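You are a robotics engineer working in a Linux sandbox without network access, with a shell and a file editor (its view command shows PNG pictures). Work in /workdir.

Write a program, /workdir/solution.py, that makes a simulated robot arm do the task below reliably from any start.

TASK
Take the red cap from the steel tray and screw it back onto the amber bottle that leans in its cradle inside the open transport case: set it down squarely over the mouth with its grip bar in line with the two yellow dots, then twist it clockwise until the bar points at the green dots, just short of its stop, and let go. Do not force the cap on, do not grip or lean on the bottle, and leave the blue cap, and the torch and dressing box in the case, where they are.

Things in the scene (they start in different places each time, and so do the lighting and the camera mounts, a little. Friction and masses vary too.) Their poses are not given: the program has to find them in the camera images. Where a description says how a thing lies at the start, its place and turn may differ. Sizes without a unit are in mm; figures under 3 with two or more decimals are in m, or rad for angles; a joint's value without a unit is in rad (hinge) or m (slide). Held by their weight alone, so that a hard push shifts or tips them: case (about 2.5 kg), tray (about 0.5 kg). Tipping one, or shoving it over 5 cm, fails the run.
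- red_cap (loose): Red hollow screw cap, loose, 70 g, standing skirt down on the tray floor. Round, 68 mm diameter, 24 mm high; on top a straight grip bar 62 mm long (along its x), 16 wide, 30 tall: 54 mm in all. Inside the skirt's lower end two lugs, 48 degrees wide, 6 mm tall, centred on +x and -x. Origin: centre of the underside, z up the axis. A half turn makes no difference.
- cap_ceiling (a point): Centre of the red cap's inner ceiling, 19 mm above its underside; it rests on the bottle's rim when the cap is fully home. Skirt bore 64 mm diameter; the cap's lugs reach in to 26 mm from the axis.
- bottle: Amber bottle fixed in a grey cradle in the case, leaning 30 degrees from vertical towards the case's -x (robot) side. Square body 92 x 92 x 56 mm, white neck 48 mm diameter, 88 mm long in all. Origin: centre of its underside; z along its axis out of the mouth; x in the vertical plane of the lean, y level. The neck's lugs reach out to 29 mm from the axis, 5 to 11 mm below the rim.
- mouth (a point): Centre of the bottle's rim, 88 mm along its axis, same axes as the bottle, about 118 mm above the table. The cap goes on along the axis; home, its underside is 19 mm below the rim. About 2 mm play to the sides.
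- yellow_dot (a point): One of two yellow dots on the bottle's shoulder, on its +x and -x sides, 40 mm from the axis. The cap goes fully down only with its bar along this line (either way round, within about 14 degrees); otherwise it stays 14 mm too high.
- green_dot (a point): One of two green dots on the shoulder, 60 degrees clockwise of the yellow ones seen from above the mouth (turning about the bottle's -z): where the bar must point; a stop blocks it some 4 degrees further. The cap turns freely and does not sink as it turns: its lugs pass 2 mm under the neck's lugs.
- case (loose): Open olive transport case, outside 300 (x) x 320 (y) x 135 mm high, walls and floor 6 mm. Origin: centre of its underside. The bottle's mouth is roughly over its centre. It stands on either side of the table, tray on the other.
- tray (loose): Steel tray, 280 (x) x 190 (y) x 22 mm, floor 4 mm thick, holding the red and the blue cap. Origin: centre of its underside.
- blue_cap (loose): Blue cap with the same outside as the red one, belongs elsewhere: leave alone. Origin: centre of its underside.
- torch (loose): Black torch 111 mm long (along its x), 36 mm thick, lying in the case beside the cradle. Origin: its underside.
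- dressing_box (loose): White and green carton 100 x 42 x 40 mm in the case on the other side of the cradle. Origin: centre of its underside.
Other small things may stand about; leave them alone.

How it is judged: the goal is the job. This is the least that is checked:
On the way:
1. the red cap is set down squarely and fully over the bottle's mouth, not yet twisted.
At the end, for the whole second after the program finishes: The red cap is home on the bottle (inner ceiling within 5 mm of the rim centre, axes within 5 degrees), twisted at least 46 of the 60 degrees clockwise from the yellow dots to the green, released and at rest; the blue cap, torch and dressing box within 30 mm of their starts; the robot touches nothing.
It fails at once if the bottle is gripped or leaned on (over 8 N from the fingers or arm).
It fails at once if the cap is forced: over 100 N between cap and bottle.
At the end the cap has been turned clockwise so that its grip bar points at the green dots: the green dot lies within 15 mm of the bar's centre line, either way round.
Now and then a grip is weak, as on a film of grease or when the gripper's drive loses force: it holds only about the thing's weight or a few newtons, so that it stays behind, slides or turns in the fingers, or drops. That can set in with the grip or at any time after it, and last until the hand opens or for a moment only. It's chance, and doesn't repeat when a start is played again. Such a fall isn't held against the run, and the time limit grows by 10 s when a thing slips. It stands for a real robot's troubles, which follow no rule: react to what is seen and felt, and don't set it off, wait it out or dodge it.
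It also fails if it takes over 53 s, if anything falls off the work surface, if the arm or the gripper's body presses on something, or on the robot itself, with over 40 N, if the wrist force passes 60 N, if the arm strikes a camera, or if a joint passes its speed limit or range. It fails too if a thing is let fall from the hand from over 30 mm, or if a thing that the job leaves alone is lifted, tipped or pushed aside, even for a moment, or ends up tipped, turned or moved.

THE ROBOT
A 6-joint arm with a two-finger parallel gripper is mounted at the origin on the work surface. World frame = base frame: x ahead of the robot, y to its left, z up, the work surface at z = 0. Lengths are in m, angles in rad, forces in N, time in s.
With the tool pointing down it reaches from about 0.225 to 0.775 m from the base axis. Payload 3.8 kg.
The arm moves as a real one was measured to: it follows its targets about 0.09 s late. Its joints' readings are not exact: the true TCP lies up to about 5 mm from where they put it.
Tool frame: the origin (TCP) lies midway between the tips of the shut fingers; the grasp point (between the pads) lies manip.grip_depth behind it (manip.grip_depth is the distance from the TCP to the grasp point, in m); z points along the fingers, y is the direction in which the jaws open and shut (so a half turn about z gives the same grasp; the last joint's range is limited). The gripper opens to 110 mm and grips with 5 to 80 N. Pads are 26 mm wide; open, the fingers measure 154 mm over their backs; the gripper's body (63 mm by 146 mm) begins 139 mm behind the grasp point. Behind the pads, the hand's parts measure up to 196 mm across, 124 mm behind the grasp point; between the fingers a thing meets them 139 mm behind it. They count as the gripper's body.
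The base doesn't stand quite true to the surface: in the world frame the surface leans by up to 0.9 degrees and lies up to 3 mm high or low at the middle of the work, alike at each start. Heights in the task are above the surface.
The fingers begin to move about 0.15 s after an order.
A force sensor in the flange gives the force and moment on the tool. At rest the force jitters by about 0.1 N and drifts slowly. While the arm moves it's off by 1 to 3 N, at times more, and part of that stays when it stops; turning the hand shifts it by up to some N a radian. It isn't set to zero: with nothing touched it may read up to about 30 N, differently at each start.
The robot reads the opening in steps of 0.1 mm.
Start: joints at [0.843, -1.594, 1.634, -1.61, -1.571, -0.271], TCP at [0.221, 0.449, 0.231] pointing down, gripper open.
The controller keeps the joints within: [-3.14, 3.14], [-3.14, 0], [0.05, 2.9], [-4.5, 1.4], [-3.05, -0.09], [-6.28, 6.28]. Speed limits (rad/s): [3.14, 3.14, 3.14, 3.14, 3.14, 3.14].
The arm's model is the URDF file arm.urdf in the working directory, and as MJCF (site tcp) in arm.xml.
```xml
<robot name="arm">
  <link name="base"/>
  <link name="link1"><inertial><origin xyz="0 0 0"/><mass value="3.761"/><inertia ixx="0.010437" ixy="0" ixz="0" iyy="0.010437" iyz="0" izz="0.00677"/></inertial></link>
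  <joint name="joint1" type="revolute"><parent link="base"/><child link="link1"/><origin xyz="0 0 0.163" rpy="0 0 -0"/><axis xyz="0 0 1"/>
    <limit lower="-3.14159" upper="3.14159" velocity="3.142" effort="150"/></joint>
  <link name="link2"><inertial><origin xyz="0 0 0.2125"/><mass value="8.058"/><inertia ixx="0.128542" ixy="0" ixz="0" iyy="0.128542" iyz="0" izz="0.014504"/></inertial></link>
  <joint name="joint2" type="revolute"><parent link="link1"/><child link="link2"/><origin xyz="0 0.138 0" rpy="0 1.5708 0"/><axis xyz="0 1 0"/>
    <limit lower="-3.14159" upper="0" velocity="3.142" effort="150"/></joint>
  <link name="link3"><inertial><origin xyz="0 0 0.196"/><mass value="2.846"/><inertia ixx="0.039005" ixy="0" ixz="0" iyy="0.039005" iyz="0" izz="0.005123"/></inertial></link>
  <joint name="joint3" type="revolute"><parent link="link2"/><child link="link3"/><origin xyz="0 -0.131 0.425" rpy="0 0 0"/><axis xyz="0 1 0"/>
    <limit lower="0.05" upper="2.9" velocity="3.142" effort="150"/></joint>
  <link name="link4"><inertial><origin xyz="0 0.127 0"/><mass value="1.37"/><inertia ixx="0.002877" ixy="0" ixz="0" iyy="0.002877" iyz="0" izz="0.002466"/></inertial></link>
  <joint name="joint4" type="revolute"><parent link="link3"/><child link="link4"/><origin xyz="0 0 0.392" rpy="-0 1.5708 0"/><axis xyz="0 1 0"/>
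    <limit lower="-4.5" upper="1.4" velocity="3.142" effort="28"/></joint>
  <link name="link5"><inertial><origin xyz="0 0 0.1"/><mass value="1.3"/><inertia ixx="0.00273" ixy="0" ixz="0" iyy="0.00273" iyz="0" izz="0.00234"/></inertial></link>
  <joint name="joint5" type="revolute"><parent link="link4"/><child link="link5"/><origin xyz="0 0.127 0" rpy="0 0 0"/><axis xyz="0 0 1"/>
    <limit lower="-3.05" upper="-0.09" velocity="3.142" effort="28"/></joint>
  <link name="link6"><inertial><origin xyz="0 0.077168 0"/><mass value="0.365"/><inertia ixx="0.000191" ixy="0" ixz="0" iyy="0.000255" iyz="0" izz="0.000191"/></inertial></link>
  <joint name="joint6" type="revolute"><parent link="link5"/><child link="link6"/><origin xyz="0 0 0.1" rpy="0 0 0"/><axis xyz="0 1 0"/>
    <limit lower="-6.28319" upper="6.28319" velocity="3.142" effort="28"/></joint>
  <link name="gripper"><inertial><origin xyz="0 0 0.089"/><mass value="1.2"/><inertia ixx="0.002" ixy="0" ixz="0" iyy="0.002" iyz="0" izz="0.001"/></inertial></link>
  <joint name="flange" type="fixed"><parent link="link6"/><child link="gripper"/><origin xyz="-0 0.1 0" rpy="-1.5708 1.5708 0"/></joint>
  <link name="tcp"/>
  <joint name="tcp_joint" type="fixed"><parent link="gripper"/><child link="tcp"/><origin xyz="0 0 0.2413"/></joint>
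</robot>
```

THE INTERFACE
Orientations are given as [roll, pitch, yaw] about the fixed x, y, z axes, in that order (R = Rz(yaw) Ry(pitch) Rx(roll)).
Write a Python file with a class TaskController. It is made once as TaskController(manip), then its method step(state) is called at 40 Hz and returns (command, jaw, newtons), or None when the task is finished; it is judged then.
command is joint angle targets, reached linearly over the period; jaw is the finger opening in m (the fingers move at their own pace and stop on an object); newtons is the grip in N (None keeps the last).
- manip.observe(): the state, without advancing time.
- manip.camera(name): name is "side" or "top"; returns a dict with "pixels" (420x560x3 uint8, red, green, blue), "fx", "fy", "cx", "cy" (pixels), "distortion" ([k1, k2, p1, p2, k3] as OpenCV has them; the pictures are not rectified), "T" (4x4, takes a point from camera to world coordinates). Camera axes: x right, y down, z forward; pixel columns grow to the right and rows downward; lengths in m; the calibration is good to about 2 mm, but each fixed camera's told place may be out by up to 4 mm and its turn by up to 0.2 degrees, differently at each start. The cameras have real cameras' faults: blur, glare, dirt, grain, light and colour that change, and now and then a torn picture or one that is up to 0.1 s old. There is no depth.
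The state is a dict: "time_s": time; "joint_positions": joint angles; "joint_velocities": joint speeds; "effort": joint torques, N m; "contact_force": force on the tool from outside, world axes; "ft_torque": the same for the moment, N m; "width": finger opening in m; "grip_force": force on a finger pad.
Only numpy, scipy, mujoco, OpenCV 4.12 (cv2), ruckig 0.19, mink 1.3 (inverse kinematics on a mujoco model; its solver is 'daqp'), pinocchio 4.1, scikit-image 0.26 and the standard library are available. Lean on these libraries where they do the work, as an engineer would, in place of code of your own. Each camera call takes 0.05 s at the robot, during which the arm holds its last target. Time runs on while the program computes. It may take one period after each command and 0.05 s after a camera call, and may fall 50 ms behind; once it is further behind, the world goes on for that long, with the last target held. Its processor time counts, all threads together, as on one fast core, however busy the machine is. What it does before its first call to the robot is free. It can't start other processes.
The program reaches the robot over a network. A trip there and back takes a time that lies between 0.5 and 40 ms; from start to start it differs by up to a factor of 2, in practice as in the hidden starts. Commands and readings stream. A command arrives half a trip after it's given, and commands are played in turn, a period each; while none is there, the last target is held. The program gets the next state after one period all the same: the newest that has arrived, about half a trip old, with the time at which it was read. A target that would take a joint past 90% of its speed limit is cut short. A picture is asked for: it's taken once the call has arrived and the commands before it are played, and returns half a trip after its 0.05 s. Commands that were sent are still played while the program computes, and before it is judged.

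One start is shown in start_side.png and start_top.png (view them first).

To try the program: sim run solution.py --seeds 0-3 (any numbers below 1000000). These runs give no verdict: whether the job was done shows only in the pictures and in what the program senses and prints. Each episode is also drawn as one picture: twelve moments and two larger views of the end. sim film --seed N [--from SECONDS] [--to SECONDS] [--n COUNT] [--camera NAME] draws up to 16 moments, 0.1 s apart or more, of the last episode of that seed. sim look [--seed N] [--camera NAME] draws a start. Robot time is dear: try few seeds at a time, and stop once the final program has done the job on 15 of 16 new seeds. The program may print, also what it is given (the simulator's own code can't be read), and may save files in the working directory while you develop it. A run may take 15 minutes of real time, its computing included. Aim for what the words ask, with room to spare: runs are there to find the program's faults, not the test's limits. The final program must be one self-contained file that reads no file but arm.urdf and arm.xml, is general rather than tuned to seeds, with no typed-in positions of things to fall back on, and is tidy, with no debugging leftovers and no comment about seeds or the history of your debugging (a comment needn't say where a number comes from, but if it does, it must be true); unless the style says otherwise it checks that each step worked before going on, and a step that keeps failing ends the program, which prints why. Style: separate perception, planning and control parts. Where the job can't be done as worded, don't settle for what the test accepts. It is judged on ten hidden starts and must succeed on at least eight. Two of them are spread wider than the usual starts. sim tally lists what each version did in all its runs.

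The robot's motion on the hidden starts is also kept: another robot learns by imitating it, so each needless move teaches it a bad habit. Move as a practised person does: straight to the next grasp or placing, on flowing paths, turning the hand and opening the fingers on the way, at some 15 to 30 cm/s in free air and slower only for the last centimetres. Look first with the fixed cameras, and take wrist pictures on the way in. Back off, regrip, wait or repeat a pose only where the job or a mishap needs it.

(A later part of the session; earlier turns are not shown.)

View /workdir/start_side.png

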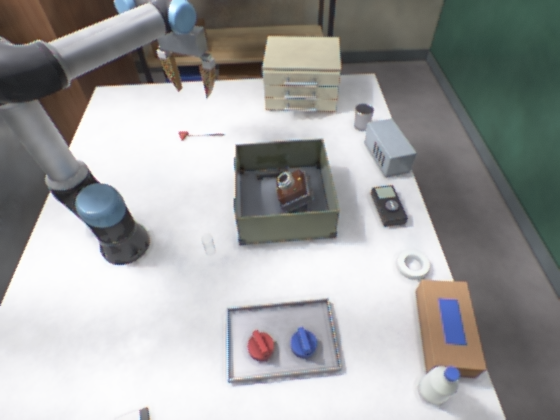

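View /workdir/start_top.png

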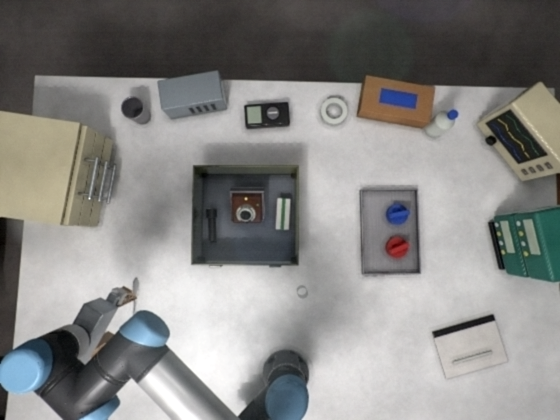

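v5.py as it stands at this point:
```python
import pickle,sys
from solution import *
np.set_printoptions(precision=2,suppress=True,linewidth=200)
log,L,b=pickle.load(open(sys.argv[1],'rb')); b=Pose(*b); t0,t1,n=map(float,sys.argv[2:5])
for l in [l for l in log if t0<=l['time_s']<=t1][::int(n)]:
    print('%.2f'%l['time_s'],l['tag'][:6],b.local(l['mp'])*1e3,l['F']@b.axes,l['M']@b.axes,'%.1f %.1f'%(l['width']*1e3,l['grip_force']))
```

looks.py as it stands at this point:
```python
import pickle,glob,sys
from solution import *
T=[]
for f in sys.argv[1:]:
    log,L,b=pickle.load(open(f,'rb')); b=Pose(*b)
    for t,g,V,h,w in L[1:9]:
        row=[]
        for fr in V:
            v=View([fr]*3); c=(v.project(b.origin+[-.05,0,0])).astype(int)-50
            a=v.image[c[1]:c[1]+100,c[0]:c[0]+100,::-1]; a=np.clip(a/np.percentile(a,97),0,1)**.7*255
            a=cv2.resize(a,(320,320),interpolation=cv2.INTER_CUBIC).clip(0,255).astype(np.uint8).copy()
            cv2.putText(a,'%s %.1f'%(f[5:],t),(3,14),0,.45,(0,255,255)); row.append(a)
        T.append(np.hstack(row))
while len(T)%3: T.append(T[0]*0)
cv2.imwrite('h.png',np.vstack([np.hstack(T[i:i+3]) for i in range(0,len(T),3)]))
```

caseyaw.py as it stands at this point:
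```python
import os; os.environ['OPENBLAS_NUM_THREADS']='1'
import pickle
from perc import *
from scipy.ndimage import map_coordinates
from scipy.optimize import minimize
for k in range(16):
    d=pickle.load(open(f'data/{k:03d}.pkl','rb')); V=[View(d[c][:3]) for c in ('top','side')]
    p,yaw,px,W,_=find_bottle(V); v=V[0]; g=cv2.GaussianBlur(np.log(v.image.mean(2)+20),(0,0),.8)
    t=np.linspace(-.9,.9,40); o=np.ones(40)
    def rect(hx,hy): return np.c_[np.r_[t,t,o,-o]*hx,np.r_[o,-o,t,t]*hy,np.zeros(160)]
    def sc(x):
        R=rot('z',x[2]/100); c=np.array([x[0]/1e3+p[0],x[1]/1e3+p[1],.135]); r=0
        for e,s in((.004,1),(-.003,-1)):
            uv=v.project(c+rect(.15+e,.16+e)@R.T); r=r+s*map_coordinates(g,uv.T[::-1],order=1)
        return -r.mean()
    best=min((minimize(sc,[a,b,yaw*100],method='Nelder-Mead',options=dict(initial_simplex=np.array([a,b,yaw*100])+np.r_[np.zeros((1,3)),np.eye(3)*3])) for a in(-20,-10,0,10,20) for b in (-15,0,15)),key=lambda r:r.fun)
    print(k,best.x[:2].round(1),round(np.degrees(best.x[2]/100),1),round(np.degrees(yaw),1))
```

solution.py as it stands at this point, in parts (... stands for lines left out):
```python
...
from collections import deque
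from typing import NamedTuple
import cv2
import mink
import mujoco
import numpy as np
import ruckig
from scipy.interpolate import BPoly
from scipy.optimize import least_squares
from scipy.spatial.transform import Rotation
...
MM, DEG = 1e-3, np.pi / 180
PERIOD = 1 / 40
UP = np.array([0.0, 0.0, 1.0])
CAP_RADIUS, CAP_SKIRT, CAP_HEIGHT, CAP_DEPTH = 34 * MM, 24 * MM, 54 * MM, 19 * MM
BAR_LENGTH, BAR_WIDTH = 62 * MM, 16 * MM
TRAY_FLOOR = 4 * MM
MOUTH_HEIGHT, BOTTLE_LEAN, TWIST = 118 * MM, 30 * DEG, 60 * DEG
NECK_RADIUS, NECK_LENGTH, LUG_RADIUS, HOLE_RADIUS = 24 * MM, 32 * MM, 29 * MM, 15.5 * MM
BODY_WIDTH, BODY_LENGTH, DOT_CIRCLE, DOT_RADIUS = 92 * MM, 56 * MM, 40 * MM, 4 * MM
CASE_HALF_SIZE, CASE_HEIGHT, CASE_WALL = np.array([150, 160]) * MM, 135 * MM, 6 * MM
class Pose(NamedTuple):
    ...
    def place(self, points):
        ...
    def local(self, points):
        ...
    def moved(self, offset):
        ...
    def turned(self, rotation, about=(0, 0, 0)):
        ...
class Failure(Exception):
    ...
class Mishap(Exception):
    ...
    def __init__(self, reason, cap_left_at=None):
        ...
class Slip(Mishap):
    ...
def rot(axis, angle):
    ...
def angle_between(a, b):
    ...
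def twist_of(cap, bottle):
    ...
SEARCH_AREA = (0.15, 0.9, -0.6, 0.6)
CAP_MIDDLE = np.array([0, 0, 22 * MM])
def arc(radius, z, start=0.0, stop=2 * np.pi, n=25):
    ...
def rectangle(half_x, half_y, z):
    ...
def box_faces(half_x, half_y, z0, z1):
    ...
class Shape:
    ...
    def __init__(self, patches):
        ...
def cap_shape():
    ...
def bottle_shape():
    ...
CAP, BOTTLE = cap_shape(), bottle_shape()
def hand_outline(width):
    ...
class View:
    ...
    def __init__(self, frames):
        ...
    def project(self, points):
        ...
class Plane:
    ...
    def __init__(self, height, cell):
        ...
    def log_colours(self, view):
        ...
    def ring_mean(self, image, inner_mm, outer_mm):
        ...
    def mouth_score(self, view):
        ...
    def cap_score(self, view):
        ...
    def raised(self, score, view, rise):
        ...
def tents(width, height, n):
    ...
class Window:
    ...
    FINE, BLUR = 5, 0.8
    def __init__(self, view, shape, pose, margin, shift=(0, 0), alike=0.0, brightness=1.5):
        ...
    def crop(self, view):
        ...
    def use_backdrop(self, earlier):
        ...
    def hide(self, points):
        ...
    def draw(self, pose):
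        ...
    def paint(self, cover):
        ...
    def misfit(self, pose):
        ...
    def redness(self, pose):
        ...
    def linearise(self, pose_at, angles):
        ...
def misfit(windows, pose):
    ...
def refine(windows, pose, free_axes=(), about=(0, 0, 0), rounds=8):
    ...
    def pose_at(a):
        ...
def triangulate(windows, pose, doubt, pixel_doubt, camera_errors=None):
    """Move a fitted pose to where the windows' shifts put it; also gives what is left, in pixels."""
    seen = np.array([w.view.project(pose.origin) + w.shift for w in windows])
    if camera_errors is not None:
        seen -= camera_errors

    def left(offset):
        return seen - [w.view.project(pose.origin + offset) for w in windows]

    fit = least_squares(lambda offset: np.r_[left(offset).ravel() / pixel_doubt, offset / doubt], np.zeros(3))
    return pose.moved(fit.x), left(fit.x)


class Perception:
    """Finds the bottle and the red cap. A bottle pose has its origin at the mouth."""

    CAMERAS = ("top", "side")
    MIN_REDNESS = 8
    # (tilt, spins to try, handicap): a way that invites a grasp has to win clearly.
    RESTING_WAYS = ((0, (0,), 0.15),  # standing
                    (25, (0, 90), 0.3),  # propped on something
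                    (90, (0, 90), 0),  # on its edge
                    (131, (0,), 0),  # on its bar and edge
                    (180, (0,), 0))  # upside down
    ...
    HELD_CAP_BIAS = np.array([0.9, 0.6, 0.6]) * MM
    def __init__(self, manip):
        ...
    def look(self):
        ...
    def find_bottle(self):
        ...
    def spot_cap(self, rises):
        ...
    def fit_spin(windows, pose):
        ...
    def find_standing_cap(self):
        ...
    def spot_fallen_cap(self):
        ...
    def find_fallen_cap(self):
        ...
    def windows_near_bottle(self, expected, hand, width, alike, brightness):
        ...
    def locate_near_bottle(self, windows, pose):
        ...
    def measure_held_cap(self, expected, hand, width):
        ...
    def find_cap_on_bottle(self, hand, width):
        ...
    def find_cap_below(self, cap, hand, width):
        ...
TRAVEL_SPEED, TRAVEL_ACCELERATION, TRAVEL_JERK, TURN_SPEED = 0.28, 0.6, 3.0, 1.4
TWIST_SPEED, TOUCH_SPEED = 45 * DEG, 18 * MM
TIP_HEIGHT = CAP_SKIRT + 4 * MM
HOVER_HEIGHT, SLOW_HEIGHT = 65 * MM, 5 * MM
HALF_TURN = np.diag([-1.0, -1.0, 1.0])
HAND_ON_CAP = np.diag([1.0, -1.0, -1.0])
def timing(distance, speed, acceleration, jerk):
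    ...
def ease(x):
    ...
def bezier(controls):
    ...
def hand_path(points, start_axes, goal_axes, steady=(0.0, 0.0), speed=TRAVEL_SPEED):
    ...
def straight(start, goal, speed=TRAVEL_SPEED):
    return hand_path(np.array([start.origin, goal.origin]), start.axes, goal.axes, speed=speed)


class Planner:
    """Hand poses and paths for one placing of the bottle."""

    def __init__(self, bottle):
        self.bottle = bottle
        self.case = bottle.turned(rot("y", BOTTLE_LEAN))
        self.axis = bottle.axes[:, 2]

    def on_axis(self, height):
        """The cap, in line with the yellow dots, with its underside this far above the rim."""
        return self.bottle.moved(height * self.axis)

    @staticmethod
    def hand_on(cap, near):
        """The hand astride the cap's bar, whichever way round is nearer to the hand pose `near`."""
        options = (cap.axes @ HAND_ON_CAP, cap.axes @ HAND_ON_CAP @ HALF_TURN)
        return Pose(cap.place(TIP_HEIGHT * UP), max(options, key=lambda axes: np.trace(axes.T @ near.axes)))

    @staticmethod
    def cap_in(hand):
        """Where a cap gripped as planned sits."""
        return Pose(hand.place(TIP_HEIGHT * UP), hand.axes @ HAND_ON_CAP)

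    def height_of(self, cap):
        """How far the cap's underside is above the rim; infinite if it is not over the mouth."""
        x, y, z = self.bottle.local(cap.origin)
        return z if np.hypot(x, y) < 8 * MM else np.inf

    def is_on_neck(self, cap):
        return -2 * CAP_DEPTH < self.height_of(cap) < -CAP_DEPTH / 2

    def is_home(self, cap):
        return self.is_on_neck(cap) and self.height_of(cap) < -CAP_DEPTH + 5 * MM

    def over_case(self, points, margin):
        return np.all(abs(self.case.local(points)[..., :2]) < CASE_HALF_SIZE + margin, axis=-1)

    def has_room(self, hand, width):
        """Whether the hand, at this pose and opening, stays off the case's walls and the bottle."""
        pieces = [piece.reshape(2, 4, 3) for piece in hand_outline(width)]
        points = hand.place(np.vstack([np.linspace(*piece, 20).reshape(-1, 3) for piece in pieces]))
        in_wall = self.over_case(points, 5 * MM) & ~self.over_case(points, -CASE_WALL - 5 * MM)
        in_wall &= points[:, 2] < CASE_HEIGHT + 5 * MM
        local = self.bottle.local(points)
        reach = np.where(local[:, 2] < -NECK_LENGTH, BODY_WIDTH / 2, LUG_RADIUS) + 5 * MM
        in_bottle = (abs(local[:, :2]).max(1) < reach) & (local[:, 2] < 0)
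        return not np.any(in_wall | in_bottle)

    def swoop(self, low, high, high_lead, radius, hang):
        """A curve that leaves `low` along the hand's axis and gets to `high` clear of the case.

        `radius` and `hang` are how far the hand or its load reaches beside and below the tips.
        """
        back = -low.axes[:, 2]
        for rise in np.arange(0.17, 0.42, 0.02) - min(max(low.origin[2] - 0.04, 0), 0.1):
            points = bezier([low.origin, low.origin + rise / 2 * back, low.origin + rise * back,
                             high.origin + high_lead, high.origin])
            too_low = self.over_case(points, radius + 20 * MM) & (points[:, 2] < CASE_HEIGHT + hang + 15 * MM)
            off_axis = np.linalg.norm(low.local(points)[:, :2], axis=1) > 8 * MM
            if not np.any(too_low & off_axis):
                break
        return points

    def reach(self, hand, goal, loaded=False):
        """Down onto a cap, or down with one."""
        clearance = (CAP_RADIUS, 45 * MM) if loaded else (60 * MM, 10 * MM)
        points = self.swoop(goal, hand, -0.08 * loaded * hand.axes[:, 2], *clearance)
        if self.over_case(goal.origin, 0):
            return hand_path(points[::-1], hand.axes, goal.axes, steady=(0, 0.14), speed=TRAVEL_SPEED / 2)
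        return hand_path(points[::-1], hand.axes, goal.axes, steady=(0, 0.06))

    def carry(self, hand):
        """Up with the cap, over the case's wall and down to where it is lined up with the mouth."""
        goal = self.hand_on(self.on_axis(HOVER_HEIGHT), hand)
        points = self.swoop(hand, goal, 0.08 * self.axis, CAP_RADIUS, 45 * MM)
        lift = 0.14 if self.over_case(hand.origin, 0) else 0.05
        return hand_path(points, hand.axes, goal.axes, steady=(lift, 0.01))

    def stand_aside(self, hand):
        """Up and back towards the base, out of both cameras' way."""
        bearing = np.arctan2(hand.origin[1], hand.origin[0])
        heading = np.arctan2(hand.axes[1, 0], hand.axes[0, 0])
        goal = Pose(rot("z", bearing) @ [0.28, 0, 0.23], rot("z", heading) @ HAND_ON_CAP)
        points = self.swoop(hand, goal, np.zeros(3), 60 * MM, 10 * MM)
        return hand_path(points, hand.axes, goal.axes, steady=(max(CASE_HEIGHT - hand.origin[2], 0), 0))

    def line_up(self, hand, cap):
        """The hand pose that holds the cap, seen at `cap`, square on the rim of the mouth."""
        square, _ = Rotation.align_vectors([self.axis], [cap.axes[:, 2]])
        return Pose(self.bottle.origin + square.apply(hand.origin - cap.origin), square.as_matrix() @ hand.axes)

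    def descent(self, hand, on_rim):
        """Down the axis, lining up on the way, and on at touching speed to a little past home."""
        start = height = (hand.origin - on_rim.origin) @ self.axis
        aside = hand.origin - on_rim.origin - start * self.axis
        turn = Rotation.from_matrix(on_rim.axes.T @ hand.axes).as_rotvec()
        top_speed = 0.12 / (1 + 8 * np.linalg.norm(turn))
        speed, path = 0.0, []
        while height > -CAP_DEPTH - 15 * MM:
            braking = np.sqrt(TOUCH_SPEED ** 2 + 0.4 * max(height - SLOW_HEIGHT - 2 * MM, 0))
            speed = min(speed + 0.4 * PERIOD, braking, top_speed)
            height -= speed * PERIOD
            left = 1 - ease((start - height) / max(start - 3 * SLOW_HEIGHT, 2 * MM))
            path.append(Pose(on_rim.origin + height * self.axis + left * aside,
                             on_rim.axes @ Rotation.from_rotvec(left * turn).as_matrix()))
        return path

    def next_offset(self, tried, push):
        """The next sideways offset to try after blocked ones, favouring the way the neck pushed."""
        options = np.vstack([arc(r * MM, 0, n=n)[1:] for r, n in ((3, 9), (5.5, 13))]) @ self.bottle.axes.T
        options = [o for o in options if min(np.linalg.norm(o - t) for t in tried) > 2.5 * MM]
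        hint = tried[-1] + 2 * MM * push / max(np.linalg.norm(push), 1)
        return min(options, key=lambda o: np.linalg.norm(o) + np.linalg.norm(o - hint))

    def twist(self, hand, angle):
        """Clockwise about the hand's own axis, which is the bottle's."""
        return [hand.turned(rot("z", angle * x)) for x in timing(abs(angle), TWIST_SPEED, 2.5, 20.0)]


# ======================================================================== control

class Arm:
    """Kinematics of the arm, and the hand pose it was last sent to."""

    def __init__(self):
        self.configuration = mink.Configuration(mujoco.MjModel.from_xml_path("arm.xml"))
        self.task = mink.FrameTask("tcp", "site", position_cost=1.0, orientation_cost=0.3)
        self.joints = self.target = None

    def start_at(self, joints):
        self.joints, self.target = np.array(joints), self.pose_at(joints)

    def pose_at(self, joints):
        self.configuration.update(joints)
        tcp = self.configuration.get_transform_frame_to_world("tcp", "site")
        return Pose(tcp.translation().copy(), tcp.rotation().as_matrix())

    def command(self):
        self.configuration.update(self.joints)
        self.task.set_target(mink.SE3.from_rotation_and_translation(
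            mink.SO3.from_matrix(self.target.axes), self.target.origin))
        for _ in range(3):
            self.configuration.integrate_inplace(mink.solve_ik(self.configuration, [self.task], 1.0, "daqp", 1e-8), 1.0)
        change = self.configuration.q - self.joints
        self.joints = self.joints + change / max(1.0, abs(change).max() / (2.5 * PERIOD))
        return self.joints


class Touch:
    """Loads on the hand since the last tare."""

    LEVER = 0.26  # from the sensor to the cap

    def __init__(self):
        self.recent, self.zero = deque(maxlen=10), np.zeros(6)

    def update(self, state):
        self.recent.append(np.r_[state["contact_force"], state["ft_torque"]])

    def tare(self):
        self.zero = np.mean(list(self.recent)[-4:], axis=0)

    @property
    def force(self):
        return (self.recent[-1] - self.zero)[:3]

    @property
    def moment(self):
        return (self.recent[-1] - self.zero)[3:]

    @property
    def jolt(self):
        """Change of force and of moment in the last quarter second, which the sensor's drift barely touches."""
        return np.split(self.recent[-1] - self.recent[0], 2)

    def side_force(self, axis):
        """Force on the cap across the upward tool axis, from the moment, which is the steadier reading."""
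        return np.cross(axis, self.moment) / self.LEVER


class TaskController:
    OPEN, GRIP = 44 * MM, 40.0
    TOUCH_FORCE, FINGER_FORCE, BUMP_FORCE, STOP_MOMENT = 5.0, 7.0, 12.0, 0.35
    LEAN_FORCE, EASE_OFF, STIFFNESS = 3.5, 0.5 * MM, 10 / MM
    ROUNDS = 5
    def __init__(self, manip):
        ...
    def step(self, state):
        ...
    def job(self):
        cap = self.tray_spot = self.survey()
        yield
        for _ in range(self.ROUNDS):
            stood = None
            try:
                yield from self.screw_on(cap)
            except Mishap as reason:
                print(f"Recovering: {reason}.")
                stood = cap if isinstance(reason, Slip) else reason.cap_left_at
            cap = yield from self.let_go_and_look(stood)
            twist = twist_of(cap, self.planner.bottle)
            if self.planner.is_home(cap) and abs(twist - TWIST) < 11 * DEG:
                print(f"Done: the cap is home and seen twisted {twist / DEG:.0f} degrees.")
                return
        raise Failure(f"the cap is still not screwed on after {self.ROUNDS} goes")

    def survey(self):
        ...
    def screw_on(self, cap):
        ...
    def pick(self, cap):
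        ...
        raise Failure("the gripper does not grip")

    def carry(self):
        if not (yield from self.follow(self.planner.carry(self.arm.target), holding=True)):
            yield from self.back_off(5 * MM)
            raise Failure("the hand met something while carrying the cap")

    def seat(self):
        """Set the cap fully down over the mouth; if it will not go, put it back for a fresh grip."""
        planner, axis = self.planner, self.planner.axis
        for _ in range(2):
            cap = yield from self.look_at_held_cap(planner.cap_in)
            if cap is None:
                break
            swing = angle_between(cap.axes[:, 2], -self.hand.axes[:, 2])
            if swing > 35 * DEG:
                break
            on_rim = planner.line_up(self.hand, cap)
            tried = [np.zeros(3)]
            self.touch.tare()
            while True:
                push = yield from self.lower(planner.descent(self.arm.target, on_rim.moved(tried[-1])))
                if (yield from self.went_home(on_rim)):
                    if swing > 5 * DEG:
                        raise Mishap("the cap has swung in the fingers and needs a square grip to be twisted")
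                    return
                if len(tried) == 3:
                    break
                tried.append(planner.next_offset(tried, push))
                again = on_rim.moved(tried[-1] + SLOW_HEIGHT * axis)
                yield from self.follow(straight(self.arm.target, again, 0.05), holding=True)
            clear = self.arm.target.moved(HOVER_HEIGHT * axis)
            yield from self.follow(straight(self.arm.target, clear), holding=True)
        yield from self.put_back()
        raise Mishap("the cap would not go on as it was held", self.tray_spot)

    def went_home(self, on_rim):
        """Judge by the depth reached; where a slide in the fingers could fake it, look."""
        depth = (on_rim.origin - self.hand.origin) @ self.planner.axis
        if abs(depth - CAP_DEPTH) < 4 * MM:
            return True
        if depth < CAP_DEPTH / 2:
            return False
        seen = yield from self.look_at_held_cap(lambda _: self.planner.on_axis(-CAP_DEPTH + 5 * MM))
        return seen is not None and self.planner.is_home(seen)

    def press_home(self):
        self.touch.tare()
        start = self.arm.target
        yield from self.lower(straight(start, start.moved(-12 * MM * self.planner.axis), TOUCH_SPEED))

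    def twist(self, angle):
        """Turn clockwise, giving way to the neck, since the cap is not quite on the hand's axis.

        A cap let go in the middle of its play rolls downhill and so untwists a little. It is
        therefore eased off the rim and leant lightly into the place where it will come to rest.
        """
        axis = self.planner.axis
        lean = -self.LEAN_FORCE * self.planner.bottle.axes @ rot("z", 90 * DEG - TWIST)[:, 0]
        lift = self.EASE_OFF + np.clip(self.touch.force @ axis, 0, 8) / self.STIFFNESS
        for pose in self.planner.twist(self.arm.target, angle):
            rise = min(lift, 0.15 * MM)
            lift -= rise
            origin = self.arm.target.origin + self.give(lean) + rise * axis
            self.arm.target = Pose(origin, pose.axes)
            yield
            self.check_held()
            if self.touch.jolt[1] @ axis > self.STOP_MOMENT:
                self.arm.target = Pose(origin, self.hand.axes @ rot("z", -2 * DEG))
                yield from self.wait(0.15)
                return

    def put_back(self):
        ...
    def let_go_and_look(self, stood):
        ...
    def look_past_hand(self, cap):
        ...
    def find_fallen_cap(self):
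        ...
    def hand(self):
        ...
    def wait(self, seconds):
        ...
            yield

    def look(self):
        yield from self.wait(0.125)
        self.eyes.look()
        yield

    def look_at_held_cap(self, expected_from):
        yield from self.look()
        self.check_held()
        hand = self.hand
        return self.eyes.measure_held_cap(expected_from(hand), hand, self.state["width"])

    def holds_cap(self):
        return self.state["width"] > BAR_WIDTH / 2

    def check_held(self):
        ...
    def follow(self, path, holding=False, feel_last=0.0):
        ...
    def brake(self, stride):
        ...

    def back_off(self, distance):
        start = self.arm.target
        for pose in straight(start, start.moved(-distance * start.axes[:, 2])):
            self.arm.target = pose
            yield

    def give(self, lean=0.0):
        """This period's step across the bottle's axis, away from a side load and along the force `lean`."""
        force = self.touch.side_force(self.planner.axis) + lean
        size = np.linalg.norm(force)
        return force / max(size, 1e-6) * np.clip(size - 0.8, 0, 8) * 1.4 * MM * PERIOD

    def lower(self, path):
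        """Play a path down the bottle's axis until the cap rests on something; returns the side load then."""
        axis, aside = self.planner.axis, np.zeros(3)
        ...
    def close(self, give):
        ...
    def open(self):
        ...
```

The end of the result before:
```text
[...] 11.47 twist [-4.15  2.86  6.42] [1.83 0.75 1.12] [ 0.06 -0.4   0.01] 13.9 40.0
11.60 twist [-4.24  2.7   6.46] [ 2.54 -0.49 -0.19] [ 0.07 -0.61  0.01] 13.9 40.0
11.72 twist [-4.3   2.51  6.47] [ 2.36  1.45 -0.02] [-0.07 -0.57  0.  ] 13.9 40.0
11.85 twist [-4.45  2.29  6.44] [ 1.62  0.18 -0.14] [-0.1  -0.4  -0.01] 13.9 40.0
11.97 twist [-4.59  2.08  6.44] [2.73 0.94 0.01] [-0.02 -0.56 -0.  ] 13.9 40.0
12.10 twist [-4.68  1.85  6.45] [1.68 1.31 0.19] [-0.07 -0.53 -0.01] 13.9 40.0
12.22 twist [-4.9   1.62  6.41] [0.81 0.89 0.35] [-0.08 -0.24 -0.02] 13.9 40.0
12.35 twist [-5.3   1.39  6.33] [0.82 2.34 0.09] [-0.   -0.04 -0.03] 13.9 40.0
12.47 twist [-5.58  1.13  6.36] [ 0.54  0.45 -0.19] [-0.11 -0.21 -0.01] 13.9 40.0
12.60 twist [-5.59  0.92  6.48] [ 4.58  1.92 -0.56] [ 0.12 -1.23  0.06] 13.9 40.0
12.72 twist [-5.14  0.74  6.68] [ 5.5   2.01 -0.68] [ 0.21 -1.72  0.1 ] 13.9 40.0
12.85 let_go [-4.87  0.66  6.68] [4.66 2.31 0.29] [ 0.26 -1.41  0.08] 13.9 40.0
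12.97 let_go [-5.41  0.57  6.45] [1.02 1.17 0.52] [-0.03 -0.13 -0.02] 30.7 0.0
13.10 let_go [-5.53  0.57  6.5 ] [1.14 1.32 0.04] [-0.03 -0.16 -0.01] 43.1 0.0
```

```bash
cd /workdir; python v5.py runs/567077.pkl 3.2 9.3 4 | awk 'NR%2==0 || NR>42'; python looks.py runs/567077.pkl; python - <<'E'
import pickle,glob,numpy as np
for f in ('567077','581933','469705','554487stop'):
    log,L,b=pickle.load(open(f'/workdir/runs/{f}.pkl','rb')); o=[];last=None
    for l in log:
        g=round(l['grip_force']/4)
        if g!=last and l['tag']!='let_go_and_look': o.append('%.1f%s:%.0f'%(l['time_s'],l['tag'][:1],l['grip_force']))
        last=g
    print(f,*o[:25])
E
```

View /workdir/h.png

```text
3.32 pick [-64.02 446.02 -63.64] [-0.47  0.8   0.11] [ 0.12  0.14 -0.06] 44.0 0.0
3.52 carry [-63.97 446.04 -63.67] [-1.05  1.12 -0.41] [ 0.12  0.18 -0.07] 13.9 40.0
3.72 carry [-63.35 446.03 -62.2 ] [-1.61  1.27 -1.5 ] [ 0.11  0.15 -0.06] 13.9 40.0
3.92 carry [-55.13 445.67 -47.66] [-2.67  1.91 -1.35] [ 0.11  0.12 -0.08] 13.9 40.0
4.12 carry [-36.42 437.8  -13.61] [-1.15  3.95 -1.97] [ 0.27  0.09 -0.17] 13.9 40.0
4.32 carry [-17.95 406.59  25.83] [-1.13  2.85 -0.35] [ 0.16  0.12 -0.09] 13.9 40.0
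4.52 carry [ -7.46 360.78  55.43] [-2.16  3.1  -1.19] [ 0.06  0.33 -0.03] 13.9 40.0
4.72 carry [ -1.64 310.    77.45] [-1.42  2.46 -1.11] [-0.01  0.56  0.03] 13.9 40.0
4.92 carry [  1.58 257.1   94.4 ] [-1.47  1.43 -0.43] [-0.01  0.83  0.07] 13.9 40.0
5.12 carry [  3.12 202.99 107.38] [-2.98  1.16 -1.42] [-0.01  1.03  0.1 ] 13.9 40.0
5.32 carry [  3.47 148.11 116.61] [-2.95  1.48 -0.67] [0.02 1.29 0.08] 13.9 40.0
5.52 carry [  2.88  92.64 121.37] [-2.84  0.56  0.24] [0.09 1.48 0.07] 13.9 40.0
5.72 carry [  1.48  39.5  118.8 ] [-2.77  1.35 -0.33] [-0.02  1.56  0.07] 13.9 40.0
5.92 carry [  0.07   6.15 105.5 ] [-4.62  0.41  0.68] [-0.1   1.59  0.07] 13.9 40.0
6.12 carry [-0.31  0.2  93.89] [-3.9   0.92 -0.27] [0.18 1.59 0.07] 13.9 29.7
6.78 seat [-0.12  0.04 92.91] [ 0.71 -0.02  0.11] [ 0.01 -0.16  0.  ] 13.3 40.0
6.97 seat [ 0.14  0.2  87.97] [0.25 0.3  0.96] [-0.03 -0.17  0.  ] 13.3 40.0
7.17 seat [ 1.75  3.74 69.01] [ 1.25  0.23 -0.26] [ 0.03 -0.17  0.  ] 13.3 40.0
7.38 seat [ 3.12  6.88 50.69] [-0.04 -0.22 -0.54] [ 0.05 -0.21  0.02] 13.3 40.0
7.58 seat [ 3.21  7.1  40.69] [ 0.86 -0.53  0.86] [ 0.04 -0.17  0.01] 13.3 40.0
7.78 seat [ 3.27  7.03 36.61] [ 0.65 -0.59 -0.14] [ 0.01 -0.2   0.01] 13.3 40.0
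7.88 seat [ 3.48  6.96 34.92] [ 2.31 -0.08  1.23] [-0.08 -0.61  0.01] 13.3 40.0
7.97 seat [ 3.84  6.88 33.27] [ 3.38 -0.66  0.28] [-0.29 -1.06  0.  ] 13.3 40.0
8.07 seat [ 4.13  6.81 31.44] [ 3.01 -0.84  0.61] [-0.23 -0.87  0.01] 13.3 40.0
8.18 seat [ 4.41  6.74 29.59] [ 2.82 -0.86  0.09] [-0.13 -0.62  0.  ] 13.3 40.0
8.28 seat [ 4.6   6.72 27.73] [ 1.92 -1.17  0.23] [-0.06 -0.48  0.01] 13.3 40.0
8.38 seat [ 4.72  6.7  25.89] [ 1.01 -0.53 -0.22] [-0.05 -0.4   0.01] 13.3 40.0
8.47 seat [ 4.81  6.71 24.06] [0.19 0.16 0.37] [-0.03 -0.35  0.01] 13.3 40.0
8.57 seat [ 4.88  6.72 22.24] [ 0.49 -0.58  0.22] [-0.03 -0.31  0.03] 13.3 40.0
8.68 seat [ 4.93  6.69 20.45] [ 0.63 -0.29 -0.18] [-0.02 -0.27  0.01] 13.3 40.0
8.78 seat [ 5.01  6.64 18.7 ] [0.19 0.68 5.89] [ 0.16 -0.1   0.01] 13.3 40.0
8.88 seat [ 5.4   6.43 18.55] [1.67 0.08 4.53] [ 0.04 -0.62  0.01] 13.3 40.0
8.97 seat [ 5.39  6.48 18.72] [ 2.1  -0.32  2.73] [-0.14 -0.67  0.  ] 13.3 40.0
567077 0.0:0 3.5c:40 6.1c:30 6.1s:13 6.2s:10 6.2s:43 6.2s:40 27.3p:11 27.3p:40
581933 0.0:0 3.5c:40 3.7c:28 3.7c:23 3.7c:21
469705 0.0:0 3.6c:40 4.9c:22 4.9c:9 4.9c:6 5.0c:40
554487stop 0.0:0 3.5c:40 3.7c:31 3.7c:27 3.7c:25 9.4s:41
```

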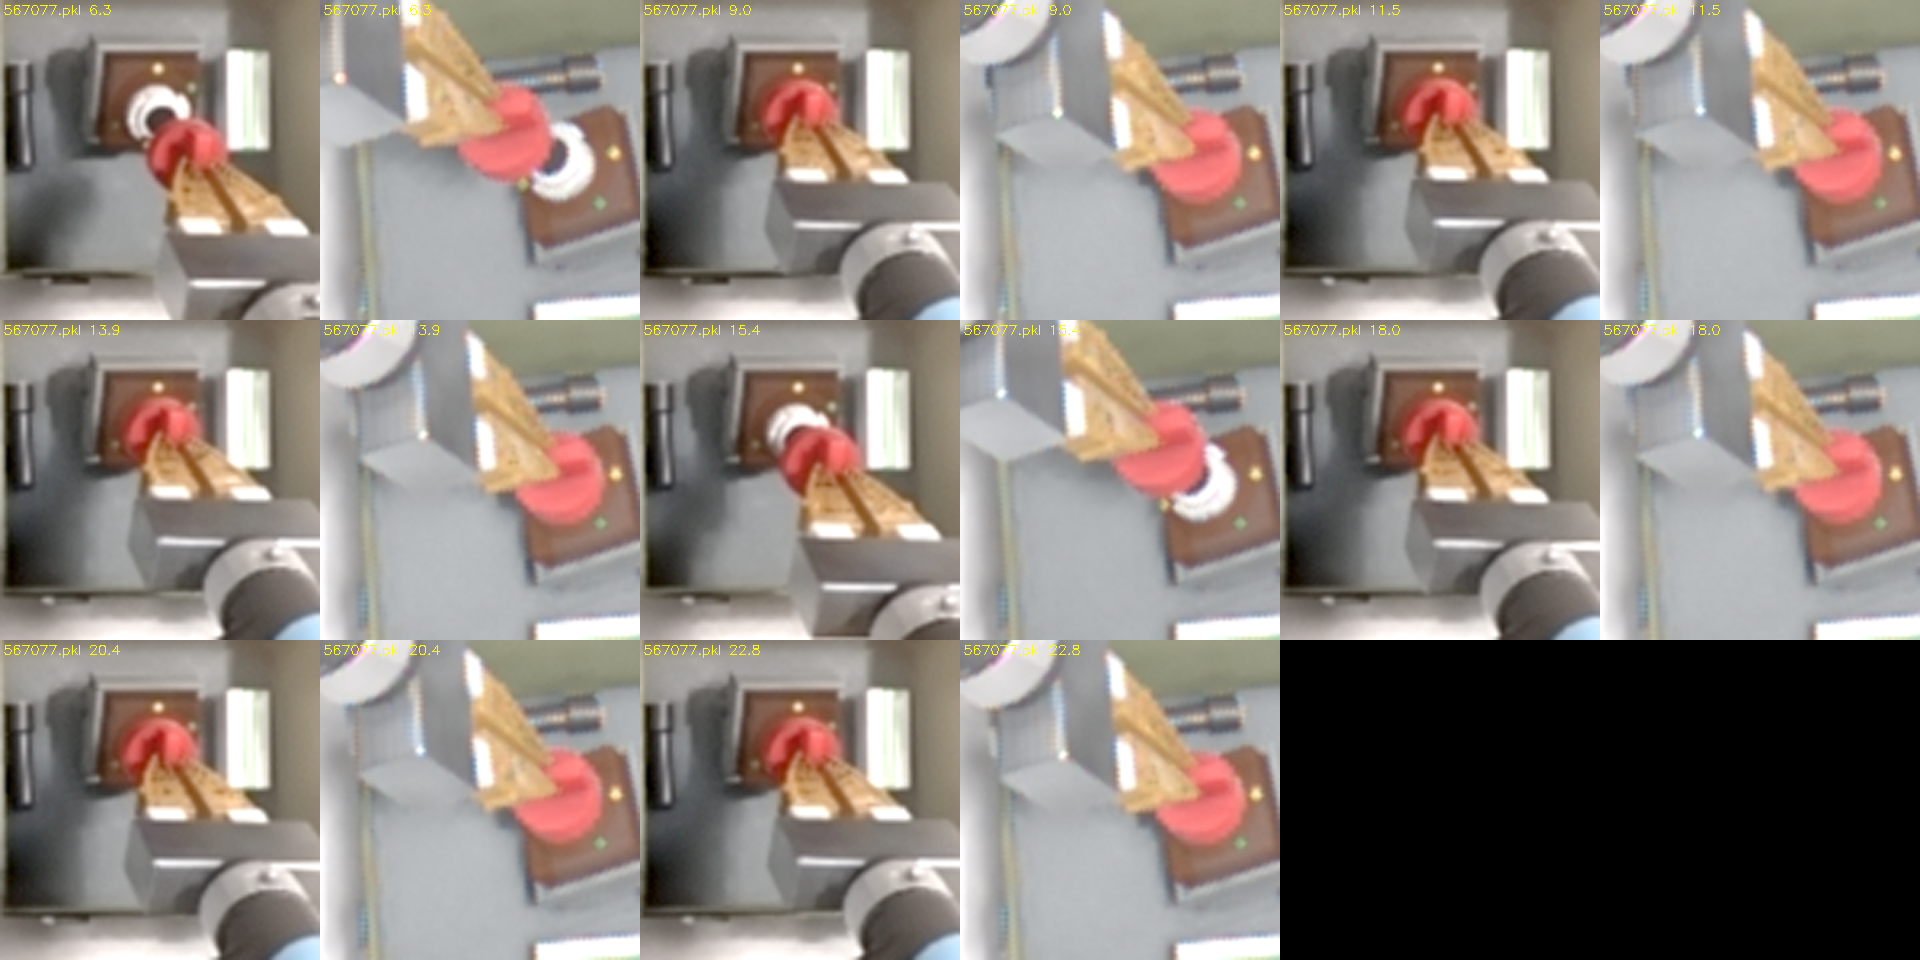

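```bash
cd /workdir; python - <<'E'
s=open('solution.py').read()
def rep(a,b,n=1):
    global s
    assert s.count(a)>=1,a
    s=s.replace(a,b)
a=s.index('    def seat(self):'); b=s.index('            yield\n            self.check_held()\n            if self.touch.jolt[1]')
s=s[:a]+'''    def seat(self):
        """Set the cap fully down over the mouth; if it will not go, put it back for a fresh grip."""
        planner, axis = self.planner, self.planner.axis
        for _ in range(2):
            cap = yield from self.look_at_held_cap()
            swing = np.inf if cap is None else angle_between(cap.axes[:, 2], -self.hand.axes[:, 2])
            if swing > 35 * DEG:
                break
            on_rim, tried = planner.line_up(self.hand, cap), [np.zeros(3)]
            self.touch.tare()
            while True:
                push = yield from self.lower(planner.descent(self.arm.target, on_rim.moved(tried[-1])))
                if (yield from self.confirm_seated((on_rim.origin - self.hand.origin) @ axis, swing < 5 * DEG)):
                    return
                if len(tried) == 3:
                    break
                tried.append(planner.next_offset(tried, push))
                again = on_rim.moved(tried[-1] + SLOW_HEIGHT * axis)
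                yield from self.follow(straight(self.arm.target, again, 0.05), holding=True)
            yield from self.follow(straight(self.arm.target, on_rim.moved(HOVER_HEIGHT * axis)), holding=True)
        yield from self.put_back()
        raise Mishap("the cap would not go on as it was held", self.tray_spot)

    def confirm_seated(self, depth, held_square):
        """Whether the cap is home, judged by the depth reached or, where that is in doubt, by looking.

        Too deep means that it slid in the fingers. On the neck but short of home means that it
        swung in them: it is then let go to settle, and gripped afresh.
        """
        planner = self.planner
        if depth < CAP_DEPTH / 2:
            return False
        if held_square and abs(depth - CAP_DEPTH) < 4 * MM:
            return True
        cap = yield from self.look_at_held_cap(planner.on_axis(-CAP_DEPTH + 5 * MM))
        if cap is None or not planner.is_on_neck(cap):
            return False
        if not (held_square and depth > CAP_DEPTH and planner.is_home(cap)):
            print("Recovering: the cap has swung in the fingers.")
            across = planner.bottle.local(self.hand.origin)[1] * planner.bottle.axes[:, 1]
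            yield from self.open()
            yield from self.pick(planner.on_axis(-CAP_DEPTH).moved(across))
            yield from self.press_home()
        return True

    def press_home(self):
        self.touch.tare()
        start = self.arm.target
        yield from self.lower(straight(start, start.moved(-12 * MM * self.planner.axis), TOUCH_SPEED))

    def twist(self, angle):
        """Turn clockwise, giving way to the neck, since the cap is not quite on the hand's axis."""
        axis = self.planner.axis
        for pose in self.planner.twist(self.arm.target, angle):
            overload = max(self.touch.force @ axis - self.TOUCH_FORCE, 0)
            origin = self.arm.target.origin + self.give() + 0.4 * MM * overload * PERIOD * axis
            self.arm.target = Pose(origin, pose.axes)
'''+s[b:]
rep('''    def give(self, lean=0.0):
        """This period's step across the bottle's axis, away from a side load and along the force `lean`."""
        force = self.touch.side_force(self.planner.axis) + lean
''','''    def give(self):
        """This period's step across the bottle's axis, away from a side load."""
        force = self.touch.side_force(self.planner.axis)
''')
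rep('''    LEAN_FORCE, EASE_OFF, STIFFNESS = 3.5, 0.5 * MM, 10 / MM
''','')
rep('''    def look_at_held_cap(self, expected_from):
        yield from self.look()
        self.check_held()
        hand = self.hand
        return self.eyes.measure_held_cap(expected_from(hand), hand, self.state["width"])''','''    def look_at_held_cap(self, expected=None):
        yield from self.look()
        self.check_held()
        return self.eyes.measure_held_cap(expected or self.planner.cap_in(self.hand), self.hand, self.state["width"])''')
rep('(180, (0,), 0))','(180, (0,), 0.15))')
rep('# (tilt, spins to try, handicap): a way that invites a grasp has to win clearly.','# (tilt, spins to try, handicap): a way that invites a grasp, or is unlikely, has to win clearly.')
rep('< 11 * DEG','< 12 * DEG')
rep('return z if np.hypot(x, y) < 8 * MM else np.inf','return z if np.hypot(x, y) < 12 * MM else np.inf')
open('solution.py','w').write(s)
d=open('devwrap.py').read()
a=d.index('        def wh('); b=d.index('    def step')
d=d[:a]+'''        def wh(depth,sq,f=s.confirm_seated):
            print('  %.1f depth %.1f'%(s.state['time_s'],depth*1e3),'F',s.touch.force@s.planner.bottle.axes)
            return (yield from f(depth,sq))
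        s.confirm_seated=wh
'''+d[b:]
open('devwrap.py','w').write(d)
E
cat > kin.py <<'E'
import os; os.environ['OPENBLAS_NUM_THREADS']='1'
from solution import *
from multiprocessing import Pool
np.set_printoptions(precision=2,suppress=True,linewidth=200)
def go(k):
    g=np.random.default_rng(k); sd=g.choice([-1,1])
    while True:
        m=np.array([g.uniform(.39,.68),sd*g.uniform(.06,.35),.118]); c=np.array([g.uniform(.34,.7),-sd*g.uniform(.09,.37),.004])
        pl=Planner(Pose(m,rot('z',g.uniform(-28,28)*DEG)@rot('y',-BOTTLE_LEAN)))
        if not pl.over_case(c,.07) and np.hypot(*c[:2])<.77 and np.hypot(*m[:2])>.43: break
    arm=Arm(); arm.start_at([0.843,-1.594,1.634,-1.61,-1.571,-0.271]); Q=[arm.joints]; err=0; P=[]
    def play(path):
        nonlocal err
        for p in path:
            arm.target=p; Q.append(arm.command()); err=max(err,np.linalg.norm(arm.pose_at(Q[-1]).origin-p.origin))
        P.append(np.array([p.origin for p in path]))
    h=pl.hand_on(Pose(c,rot('z',g.uniform(0,np.pi))),arm.target); room=pl.has_room(h,.044)
    play(pl.reach(arm.target,h)); play(pl.carry(arm.target))
    play(pl.descent(arm.target,pl.line_up(arm.target,pl.cap_in(arm.target)))[:-33]); play(pl.twist(arm.target,TWIST))
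    play(straight(arm.target,arm.target.moved(.075*pl.axis)))
    Q=np.array(Q); v=abs(np.diff(Q,axis=0)).max()/PERIOD
    acc=max(np.linalg.norm(np.diff(p,2,axis=0),axis=1).max() for p in P[:2])/PERIOD**2
    return np.r_[v,err*1e3,len(Q)*PERIOD,P[0][:,2].max(),P[1][:,2].max(),acc,room,Q.min(0),Q.max(0),m[:2],c[:2]]
R=np.array(Pool(4).map(go,range(200))); print('v err T z0 z1 acc room'); print(R.min(0)[:13]); print(np.median(R,0)[:7]); print(R.max(0)[:7],R.max(0)[13:19]); print(R[np.argsort(-R[:,0])[:5]][:,[0,1,19,20,21,22]])
E
python kin.py
```

```text
v err T z0 z1 acc room
[ 0.78  0.    9.45  0.23  0.23  0.72  1.   -1.41 -2.45  1.11 -2.68 -2.07 -4.78]
[ 1.18  0.   10.88  0.23  0.23  0.95  1.  ]
[ 2.29  0.   12.5   0.3   0.27  1.21  1.  ] [ 0.84 -0.87  2.53 -1.31 -1.05  2.12]
[[ 2.29  0.    0.46  0.26  0.39 -0.11]
 [ 2.26  0.    0.41 -0.33  0.35  0.11]
 [ 2.24  0.    0.44  0.22  0.47 -0.15]
 [ 2.13  0.    0.47 -0.18  0.57  0.22]
 [ 2.12  0.    0.46  0.29  0.55 -0.12]]
```

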